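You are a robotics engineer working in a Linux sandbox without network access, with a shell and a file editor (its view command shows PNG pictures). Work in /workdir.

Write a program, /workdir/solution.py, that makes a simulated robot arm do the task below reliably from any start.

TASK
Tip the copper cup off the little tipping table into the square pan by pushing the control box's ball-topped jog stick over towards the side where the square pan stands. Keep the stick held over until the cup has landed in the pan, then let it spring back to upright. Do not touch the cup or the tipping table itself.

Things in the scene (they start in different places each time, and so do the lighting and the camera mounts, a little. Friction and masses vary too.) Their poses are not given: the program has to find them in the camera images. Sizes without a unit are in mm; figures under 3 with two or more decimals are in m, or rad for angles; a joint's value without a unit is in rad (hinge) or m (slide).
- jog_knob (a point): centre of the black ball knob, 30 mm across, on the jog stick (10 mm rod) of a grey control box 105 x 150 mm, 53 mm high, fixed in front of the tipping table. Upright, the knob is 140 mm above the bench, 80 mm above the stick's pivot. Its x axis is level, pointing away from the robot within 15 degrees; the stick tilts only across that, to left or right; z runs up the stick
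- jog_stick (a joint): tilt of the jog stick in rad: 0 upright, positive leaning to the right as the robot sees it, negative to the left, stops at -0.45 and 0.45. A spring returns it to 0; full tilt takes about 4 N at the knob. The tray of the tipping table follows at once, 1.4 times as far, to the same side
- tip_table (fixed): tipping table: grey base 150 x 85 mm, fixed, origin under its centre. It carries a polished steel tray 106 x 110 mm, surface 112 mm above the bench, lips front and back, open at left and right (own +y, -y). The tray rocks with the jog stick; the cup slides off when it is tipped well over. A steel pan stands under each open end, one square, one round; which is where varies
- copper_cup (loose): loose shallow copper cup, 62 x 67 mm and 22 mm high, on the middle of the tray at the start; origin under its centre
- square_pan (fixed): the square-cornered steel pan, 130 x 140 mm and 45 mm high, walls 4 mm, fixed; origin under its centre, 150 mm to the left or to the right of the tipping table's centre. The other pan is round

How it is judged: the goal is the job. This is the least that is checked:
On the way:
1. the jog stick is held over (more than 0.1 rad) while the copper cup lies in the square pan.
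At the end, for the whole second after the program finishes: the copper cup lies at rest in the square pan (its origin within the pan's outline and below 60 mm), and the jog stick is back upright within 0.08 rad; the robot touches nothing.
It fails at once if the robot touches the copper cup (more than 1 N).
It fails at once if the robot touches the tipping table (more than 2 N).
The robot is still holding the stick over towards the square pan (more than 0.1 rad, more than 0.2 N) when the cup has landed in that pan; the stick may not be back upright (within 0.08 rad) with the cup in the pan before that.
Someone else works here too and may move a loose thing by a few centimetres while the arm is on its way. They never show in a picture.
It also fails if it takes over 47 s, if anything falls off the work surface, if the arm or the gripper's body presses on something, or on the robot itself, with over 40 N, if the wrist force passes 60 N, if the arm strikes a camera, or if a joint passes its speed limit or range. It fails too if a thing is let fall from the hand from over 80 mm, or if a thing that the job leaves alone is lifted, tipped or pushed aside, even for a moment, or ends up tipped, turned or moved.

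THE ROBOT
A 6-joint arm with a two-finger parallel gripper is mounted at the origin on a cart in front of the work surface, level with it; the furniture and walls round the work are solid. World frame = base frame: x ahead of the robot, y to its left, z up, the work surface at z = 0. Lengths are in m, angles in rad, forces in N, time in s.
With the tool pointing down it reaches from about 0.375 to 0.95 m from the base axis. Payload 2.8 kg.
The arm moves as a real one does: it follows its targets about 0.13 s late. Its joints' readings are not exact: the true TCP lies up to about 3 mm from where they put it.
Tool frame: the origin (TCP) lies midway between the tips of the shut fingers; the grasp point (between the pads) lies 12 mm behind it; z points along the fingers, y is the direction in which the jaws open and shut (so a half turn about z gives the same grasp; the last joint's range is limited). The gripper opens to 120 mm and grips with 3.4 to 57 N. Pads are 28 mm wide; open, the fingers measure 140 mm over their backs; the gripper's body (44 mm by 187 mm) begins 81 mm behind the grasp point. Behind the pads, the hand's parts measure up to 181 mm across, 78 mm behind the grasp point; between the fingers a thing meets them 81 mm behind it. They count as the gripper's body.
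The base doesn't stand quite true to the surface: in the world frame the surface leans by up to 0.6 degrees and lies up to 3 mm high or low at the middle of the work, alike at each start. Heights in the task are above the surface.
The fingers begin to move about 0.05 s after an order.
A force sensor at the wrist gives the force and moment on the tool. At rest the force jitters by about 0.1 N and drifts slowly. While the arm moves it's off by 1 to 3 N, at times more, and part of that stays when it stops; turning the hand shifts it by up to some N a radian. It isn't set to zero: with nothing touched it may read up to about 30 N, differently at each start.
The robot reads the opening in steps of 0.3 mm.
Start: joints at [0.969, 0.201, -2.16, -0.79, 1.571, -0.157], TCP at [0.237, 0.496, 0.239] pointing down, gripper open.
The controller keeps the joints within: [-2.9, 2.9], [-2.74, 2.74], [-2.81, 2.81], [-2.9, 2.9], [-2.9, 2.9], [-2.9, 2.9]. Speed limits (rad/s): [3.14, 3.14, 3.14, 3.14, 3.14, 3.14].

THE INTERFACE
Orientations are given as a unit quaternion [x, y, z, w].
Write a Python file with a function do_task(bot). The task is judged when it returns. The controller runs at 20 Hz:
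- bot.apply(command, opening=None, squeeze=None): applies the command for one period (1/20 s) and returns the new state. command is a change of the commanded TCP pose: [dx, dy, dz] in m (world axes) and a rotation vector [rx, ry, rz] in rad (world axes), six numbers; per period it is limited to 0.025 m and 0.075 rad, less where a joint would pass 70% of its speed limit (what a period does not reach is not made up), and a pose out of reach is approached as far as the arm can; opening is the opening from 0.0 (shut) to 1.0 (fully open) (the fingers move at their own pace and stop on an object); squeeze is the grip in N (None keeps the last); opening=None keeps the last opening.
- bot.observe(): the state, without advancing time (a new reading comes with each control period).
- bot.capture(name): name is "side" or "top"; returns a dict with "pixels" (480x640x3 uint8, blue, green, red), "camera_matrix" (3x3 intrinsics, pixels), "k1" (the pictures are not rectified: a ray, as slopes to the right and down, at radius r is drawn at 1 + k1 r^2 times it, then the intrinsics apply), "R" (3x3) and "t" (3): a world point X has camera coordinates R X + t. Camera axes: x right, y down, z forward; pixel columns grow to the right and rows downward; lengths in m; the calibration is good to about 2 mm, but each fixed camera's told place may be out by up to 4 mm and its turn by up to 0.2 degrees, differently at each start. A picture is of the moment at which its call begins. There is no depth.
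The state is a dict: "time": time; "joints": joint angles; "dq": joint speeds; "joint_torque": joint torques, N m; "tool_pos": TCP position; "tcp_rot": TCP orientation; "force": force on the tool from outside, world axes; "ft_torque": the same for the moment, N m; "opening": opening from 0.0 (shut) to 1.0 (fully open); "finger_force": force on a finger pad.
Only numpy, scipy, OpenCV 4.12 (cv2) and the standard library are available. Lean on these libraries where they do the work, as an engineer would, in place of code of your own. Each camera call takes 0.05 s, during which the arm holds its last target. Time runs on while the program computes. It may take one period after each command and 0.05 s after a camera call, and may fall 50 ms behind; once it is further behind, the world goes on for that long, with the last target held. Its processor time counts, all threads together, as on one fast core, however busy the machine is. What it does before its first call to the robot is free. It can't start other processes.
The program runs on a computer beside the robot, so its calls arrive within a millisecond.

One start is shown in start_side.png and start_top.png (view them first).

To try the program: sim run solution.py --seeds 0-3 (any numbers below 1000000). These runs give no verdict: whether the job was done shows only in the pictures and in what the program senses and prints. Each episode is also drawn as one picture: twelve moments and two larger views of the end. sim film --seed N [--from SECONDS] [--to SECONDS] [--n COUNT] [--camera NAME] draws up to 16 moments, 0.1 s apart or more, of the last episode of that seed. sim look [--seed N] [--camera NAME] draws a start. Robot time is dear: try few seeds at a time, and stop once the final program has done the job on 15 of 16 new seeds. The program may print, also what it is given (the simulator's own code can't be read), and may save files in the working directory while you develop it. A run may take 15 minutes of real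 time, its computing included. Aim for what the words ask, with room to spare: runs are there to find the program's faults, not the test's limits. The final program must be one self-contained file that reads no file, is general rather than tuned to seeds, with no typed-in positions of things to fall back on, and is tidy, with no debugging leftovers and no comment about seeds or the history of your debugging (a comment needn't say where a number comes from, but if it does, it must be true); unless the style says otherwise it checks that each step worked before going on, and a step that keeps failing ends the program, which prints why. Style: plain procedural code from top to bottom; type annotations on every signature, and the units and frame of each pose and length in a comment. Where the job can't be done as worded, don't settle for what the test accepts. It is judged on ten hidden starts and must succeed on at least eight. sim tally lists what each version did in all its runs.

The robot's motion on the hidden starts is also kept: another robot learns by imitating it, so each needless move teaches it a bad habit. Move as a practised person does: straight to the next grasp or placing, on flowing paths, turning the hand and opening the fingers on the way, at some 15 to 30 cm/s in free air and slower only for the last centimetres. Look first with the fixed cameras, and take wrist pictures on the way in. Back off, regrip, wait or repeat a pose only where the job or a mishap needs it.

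View /workdir/start_side.png

View /workdir/start_top.png

```bash
cd /workdir; ls -la; sim --help; sim run --help; sim look --help; nproc
```

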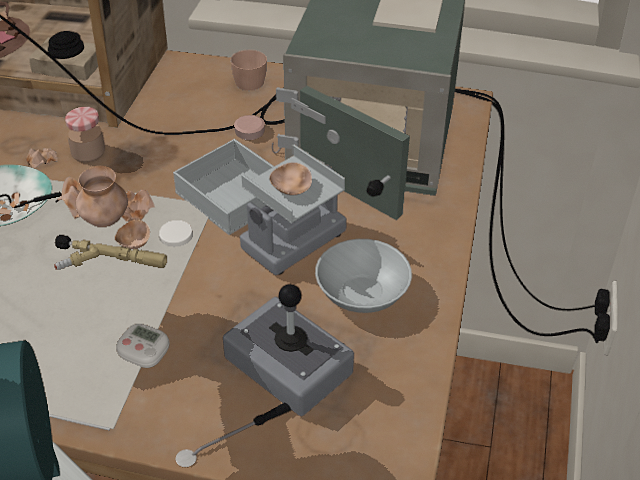

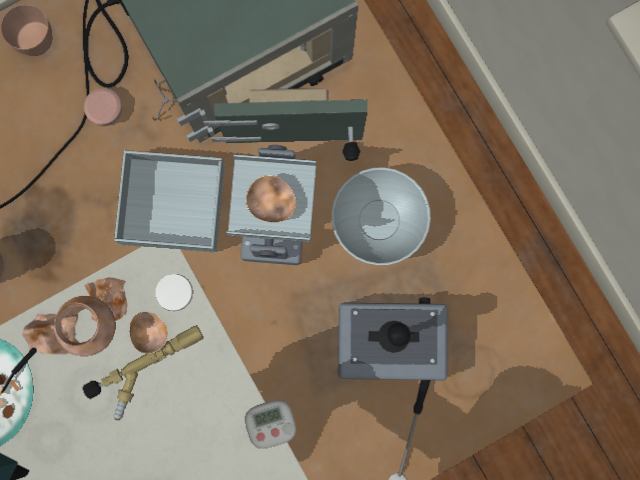

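```text
total 784
drwxr-xr-x  3 agent agent   4096 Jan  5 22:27 .
drwxr-xr-x 23 root  root    4096 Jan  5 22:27 ..
drwxr-xr-x  2 agent agent   4096 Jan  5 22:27 pics
-rw-r--r--  1 agent agent 440250 Jan  1  1970 start_side.png
-rw-r--r--  1 agent agent 345740 Jan  1  1970 start_top.png
usage: sim [-h] {run,look,film,tally} ...

positional arguments:
  {run,look,film,tally}

options:
  -h, --help            show this help message and exit
usage: sim run [-h] [--seeds SEEDS] [--film] program

positional arguments:
  program

options:
  -h, --help     show this help message and exit
  --seeds SEEDS
  --film
usage: sim look [-h] [--seed SEED] [--camera CAMERA]

options:
  -h, --help       show this help message and exit
  --seed SEED
  --camera CAMERA
4
```

```bash
cd /workdir; mkdir -p data; cat > grab.py <<'E'
import numpy as np, pickle, time, hashlib
def do_task(bot):
    d={n:bot.capture(n) for n in ("side","top")}
    d["state"]=bot.observe()
    h=hashlib.md5(d["top"]["pixels"].tobytes()).hexdigest()[:6]
    pickle.dump(d,open(f"data/{h}.pkl","wb"))
    print(h)
    for n in ("side","top"):
        c=d[n]; print(n,c["camera_matrix"],c["k1"],c["R"],-np.array(c["R"]).T@c["t"])
    print(d["state"])
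E
time sim run grab.py --seeds 0-2; time sim look --seed 3; ls pics data; sim tally
```

```text
seed 0: ran (1.4 s)
  peaks (forces smoothed over 0.04 s; joint_speed as a share of its limit): {'wrist_N': 1.09, 'joint_speed': 0.01}
  printed:
    7257c5
    side [[939.51189757   0.         297.21168105]
     [  0.         939.51189757 233.97230349]
     [  0.           0.           1.        ]] -0.2582833323756796 [[ 0.67006071 -0.74200975 -0.02098064]
     [-0.5145006  -0.44386719 -0.73366958]
     [ 0.53507736  0.50239771 -0.67918242]] [-0.14804072 -0.56237486  1.00040888]
    top [[986.86227952   0.         318.031066  ]
     [  0.         986.86227952 249.48895125]
     [  0.           0.           1.        ]] -0.04874377571385131 [[ 0.0040703  -0.9999897  -0.00200778]
     [-0.99245047 -0.00379349 -0.12258741]
     [ 0.12257854  0.00249159 -0.99245569]] [0.41050506 0.12274783 1.41203848]
    {'time': 0.1, 'joints': array([ 0.96866633,  0.20521836, -2.16632952, -0.78616633,  1.57082879,
           -0.15738931]), 'dq': array([ 0.00046381, -0.00382708,  0.00521826, -0.00299608, -0.0001014 ,
            0.00052718]), 'joint_torque': array([-1.48365475e-01, -2.32964452e+01,  1.51522408e+01, -3.80782342e+00,
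            7.09618820e-03,  5.12656400e-03]), 'tool_pos': array([0.2340937 , 0.49287093, 0.23253821]), 'tcp_rot': array([ 0.84562047,  0.5337348 , -0.00670717,  0.00286277]), 'force': array([ 2.64984854,  5.08430809, -6.43338219]), 'ft_torque': array([ 0.15399066, -0.17286405, -0.05229215]), 'finger_force': 0.0, 'opening': 1.0001332445036641}
seed 1: ran (1.4 s)
  peaks (forces smoothed over 0.04 s; joint_speed as a share of its limit): {'wrist_N': 1.09, 'joint_speed': 0.01}
  printed:
    5e5f20
    side [[939.51189757   0.         297.21168105]
     [  0.         939.51189757 233.97230349]
     [  0.           0.           1.        ]] -0.2582833323756796 [[ 0.67820474 -0.73478981 -0.01105763]
     [-0.52161774 -0.47074067 -0.71156037]
     [ 0.51764203  0.48835147 -0.70253795]] [-0.13047225 -0.55726941  1.02336013]
    top [[986.86227952   0.         318.031066  ]
     [  0.         986.86227952 249.48895125]
     [  0.           0.           1.        ]] -0.04874377571385131 [[-0.01929356 -0.99981198  0.0019383 ]
     [-0.99500611  0.01901085 -0.0979869 ]
     [ 0.09793163 -0.00381913 -0.99518582]] [0.4127495  0.11131424 1.40909174]
    {'time': 0.1, 'joints': array([ 0.96862942,  0.20521838, -2.16633515, -0.78611943,  1.57079242,
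           -0.15738844]), 'dq': array([ 0.00100464, -0.00340238,  0.00638413, -0.00158117,  0.00017345,
            0.00019816]), 'joint_torque': array([-1.60947058e-01, -2.32867467e+01,  1.51520110e+01, -3.79322623e+00,
           -4.85417226e-03,  9.75535379e-03]), 'tool_pos': array([0.23411101, 0.4928456 , 0.23252644]), 'tcp_rot': array([ 0.84563032,  0.53371884, -0.00672418,  0.00288972]), 'force': array([ 1.05867096, -3.92533454, -0.64981324]), 'ft_torque': array([-0.00116654, -0.00424695, -0.060151  ]), 'finger_force': 0.0, 'opening': 1.0001332445036641}
seed 2: ran (1.4 s)
  peaks (forces smoothed over 0.04 s; joint_speed as a share of its limit): {'wrist_N': 1.09, 'joint_speed': 0.01}
  printed:
    145f39
    side [[939.51189757   0.         297.21168105]
     [  0.         939.51189757 233.97230349]
     [  0.           0.           1.        ]] -0.2582833323756796 [[ 0.68838967 -0.72507045 -0.0198118 ]
     [-0.49921351 -0.45378956 -0.73814694]
     [ 0.52621815  0.51802304 -0.67434901]] [-0.12595614 -0.56353251  1.0180595 ]
    top [[986.86227952   0.         318.031066  ]
     [  0.         986.86227952 249.48895125]
     [  0.           0.           1.        ]] -0.04874377571385131 [[-0.0289651  -0.99953152 -0.0098877 ]
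     [-0.99258944  0.02992898 -0.11777289]
     [ 0.11801364  0.00640312 -0.99299133]] [0.39731682 0.10463701 1.43572733]
    {'time': 0.1, 'joints': array([ 0.96861819,  0.20519569, -2.16632665, -0.78615126,  1.57084761,
           -0.15735683]), 'dq': array([ 7.97234896e-05, -2.12802169e-03,  3.83760564e-03, -2.90849925e-03,
           -2.16500529e-04, -1.07537178e-03]), 'joint_torque': array([-1.67823445e-01, -2.32712332e+01,  1.51372754e+01, -3.78128345e+00,
           -4.32668198e-03, -9.68318214e-03]), 'tool_pos': array([0.2341137 , 0.49286223, 0.23254877]), 'tcp_rot': array([ 0.84564205,  0.53370068, -0.00670609,  0.002852  ]), 'force': array([ 0.1874551 , -1.21236232, -5.73453295]), 'ft_torque': array([ 0.11468143,  0.06445929, -0.02436111]), 'finger_force': 0.0, 'opening': 1.0001332445036641}
3 run
picture: /workdir/pics/look_1.png
data:
145f39.pkl
5e5f20.pkl
7257c5.pkl

pics:
look_1.png
version 1, grab.py: 3 runs, on seeds 0-2; peak wrist force 1 N, highest fall 0 mm
The program as it stands hasn't run.

real	0m5.201s
user	0m0.026s
sys	0m0.000s

real	0m1.831s
user	0m0.012s
sys	0m0.012s
```

```bash
cd /workdir; cat > grab.py <<'E'
import numpy as np, pickle, hashlib
def do_task(bot):
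    d={n:bot.capture(n) for n in ("side","top")}
    d["state"]=bot.observe()
    h=hashlib.md5(d["top"]["pixels"].tobytes()).hexdigest()[:6]
    pickle.dump(d,open(f"data/{h}.pkl","wb"))
    print("H",h)
E
mv data/7257c5.pkl data/s0.pkl; mv data/5e5f20.pkl data/s1.pkl; mv data/145f39.pkl data/s2.pkl
cat > get.sh <<'E'
sim run grab.py --seeds $1 | awk '/^seed/{s=$2;sub(":","",s)} $1=="H"{system("mv data/"$2".pkl data/s"s".pkl")}'
E
sh get.sh 3-15; ls data
cat > mont.py <<'E'
import pickle,cv2,numpy as np,sys
a,b=int(sys.argv[1]),int(sys.argv[2])
for n in("top","side"):
    ims=[pickle.load(open(f"data/s{i}.pkl","rb"))[n]["pixels"] for i in range(a,b)]
    while len(ims)%3: ims.append(ims[0]*0)
    cv2.imwrite(f"m_{n}_{a}.png",np.vstack([np.hstack(ims[i:i+3]) for i in range(0,len(ims),3)]))
E
python3 mont.py 0 9;python3 mont.py 9 16
```

View /workdir/m_top_0.png

View /workdir/m_side_0.png

View /workdir/m_top_9.png

View /workdir/m_side_9.png

View /workdir/pics/look_1.png

```text
s0.pkl
s1.pkl
s10.pkl
s11.pkl
s12.pkl
s13.pkl
s14.pkl
s15.pkl
s2.pkl
s3.pkl
s4.pkl
s5.pkl
s6.pkl
s7.pkl
s8.pkl
s9.pkl
```

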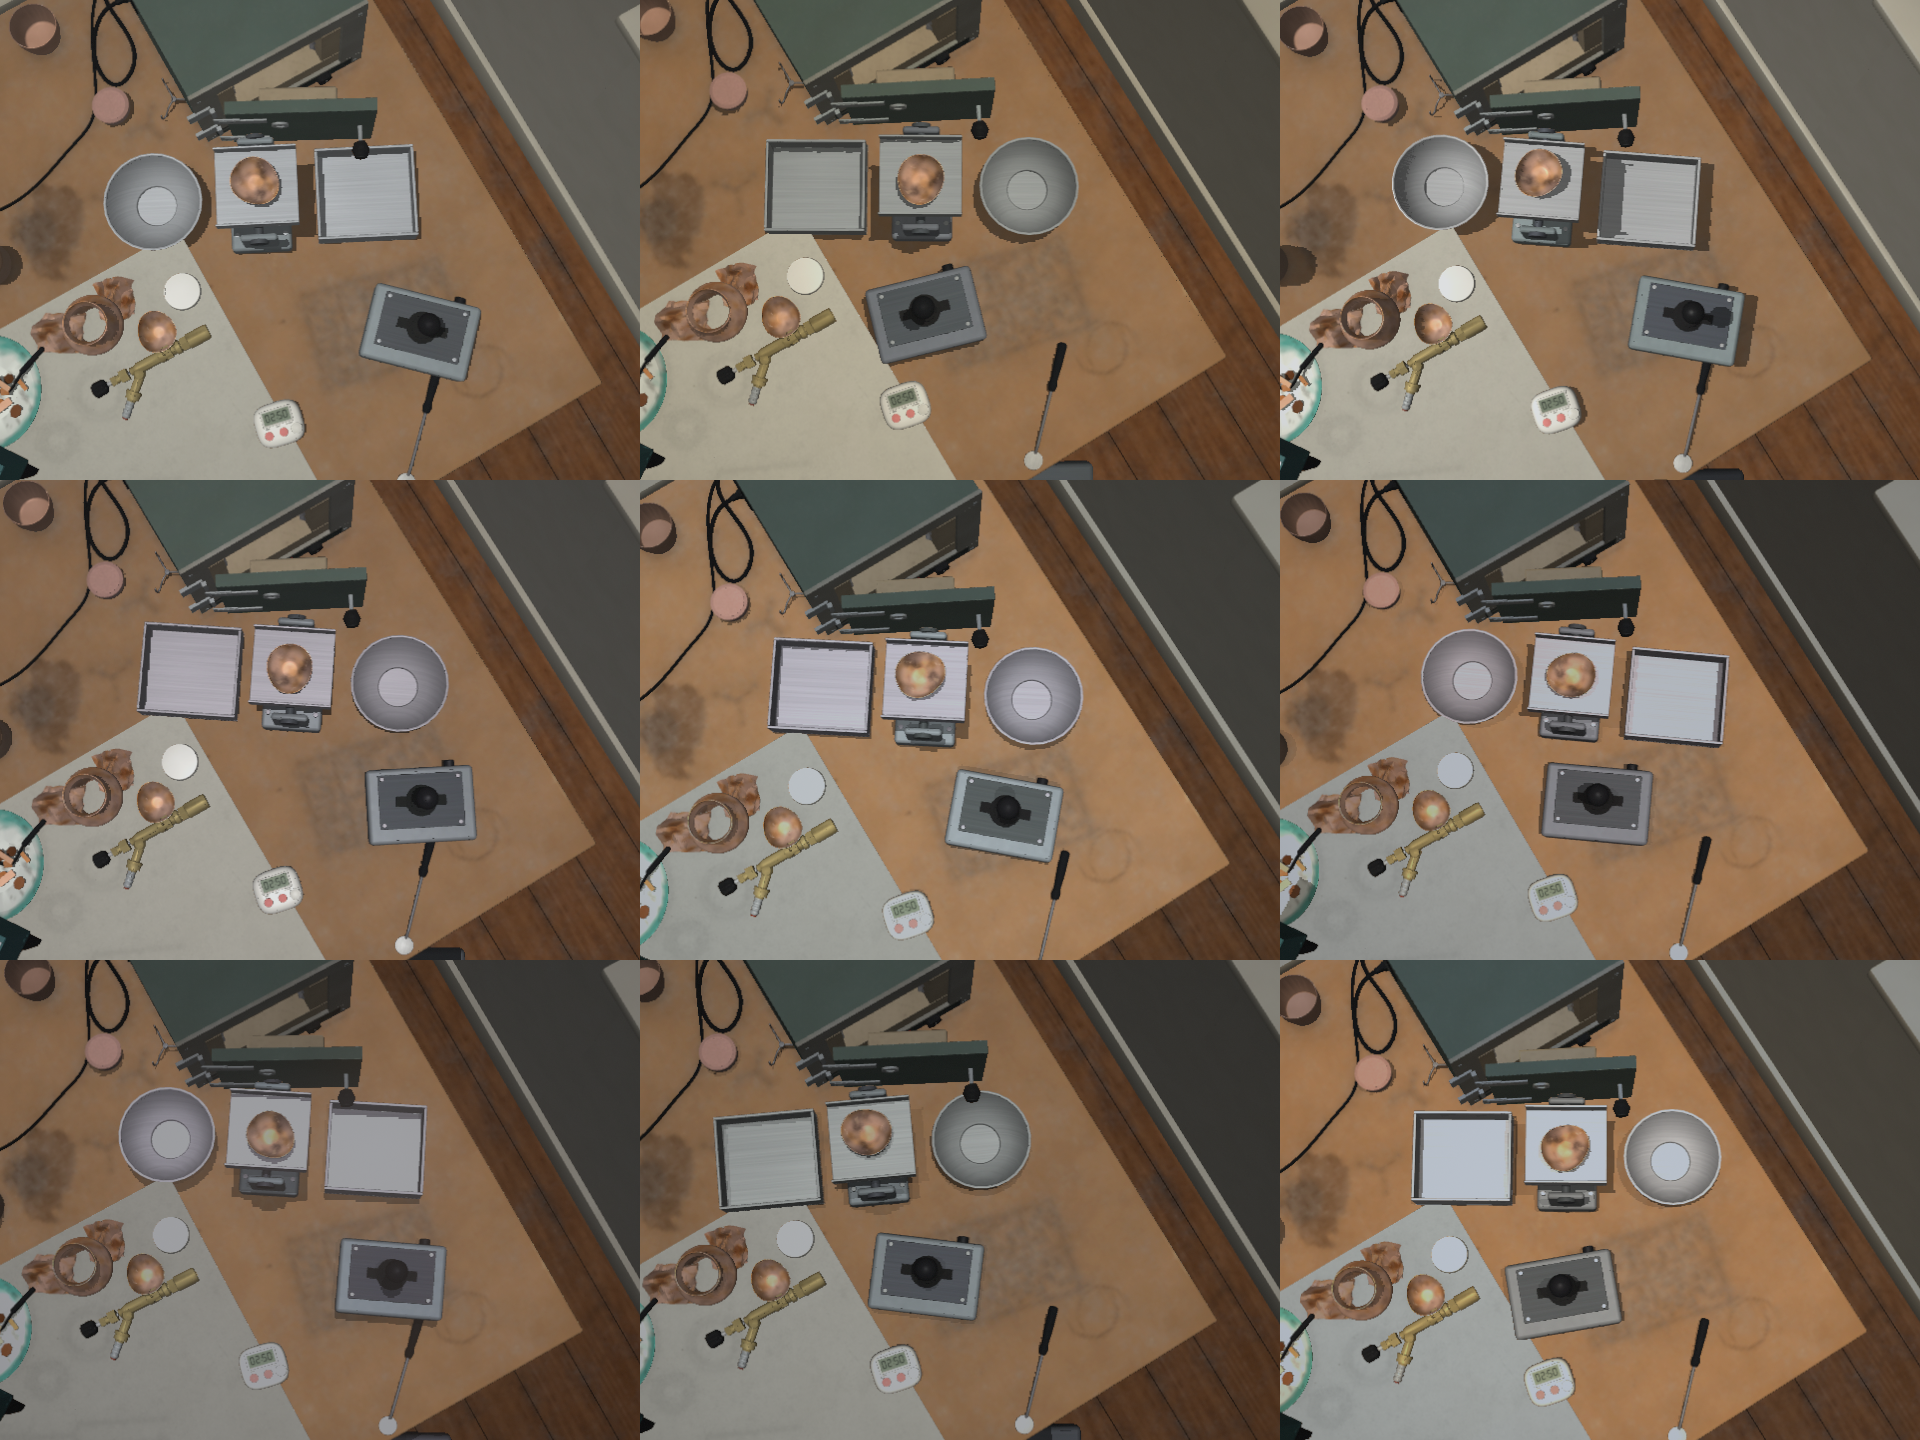

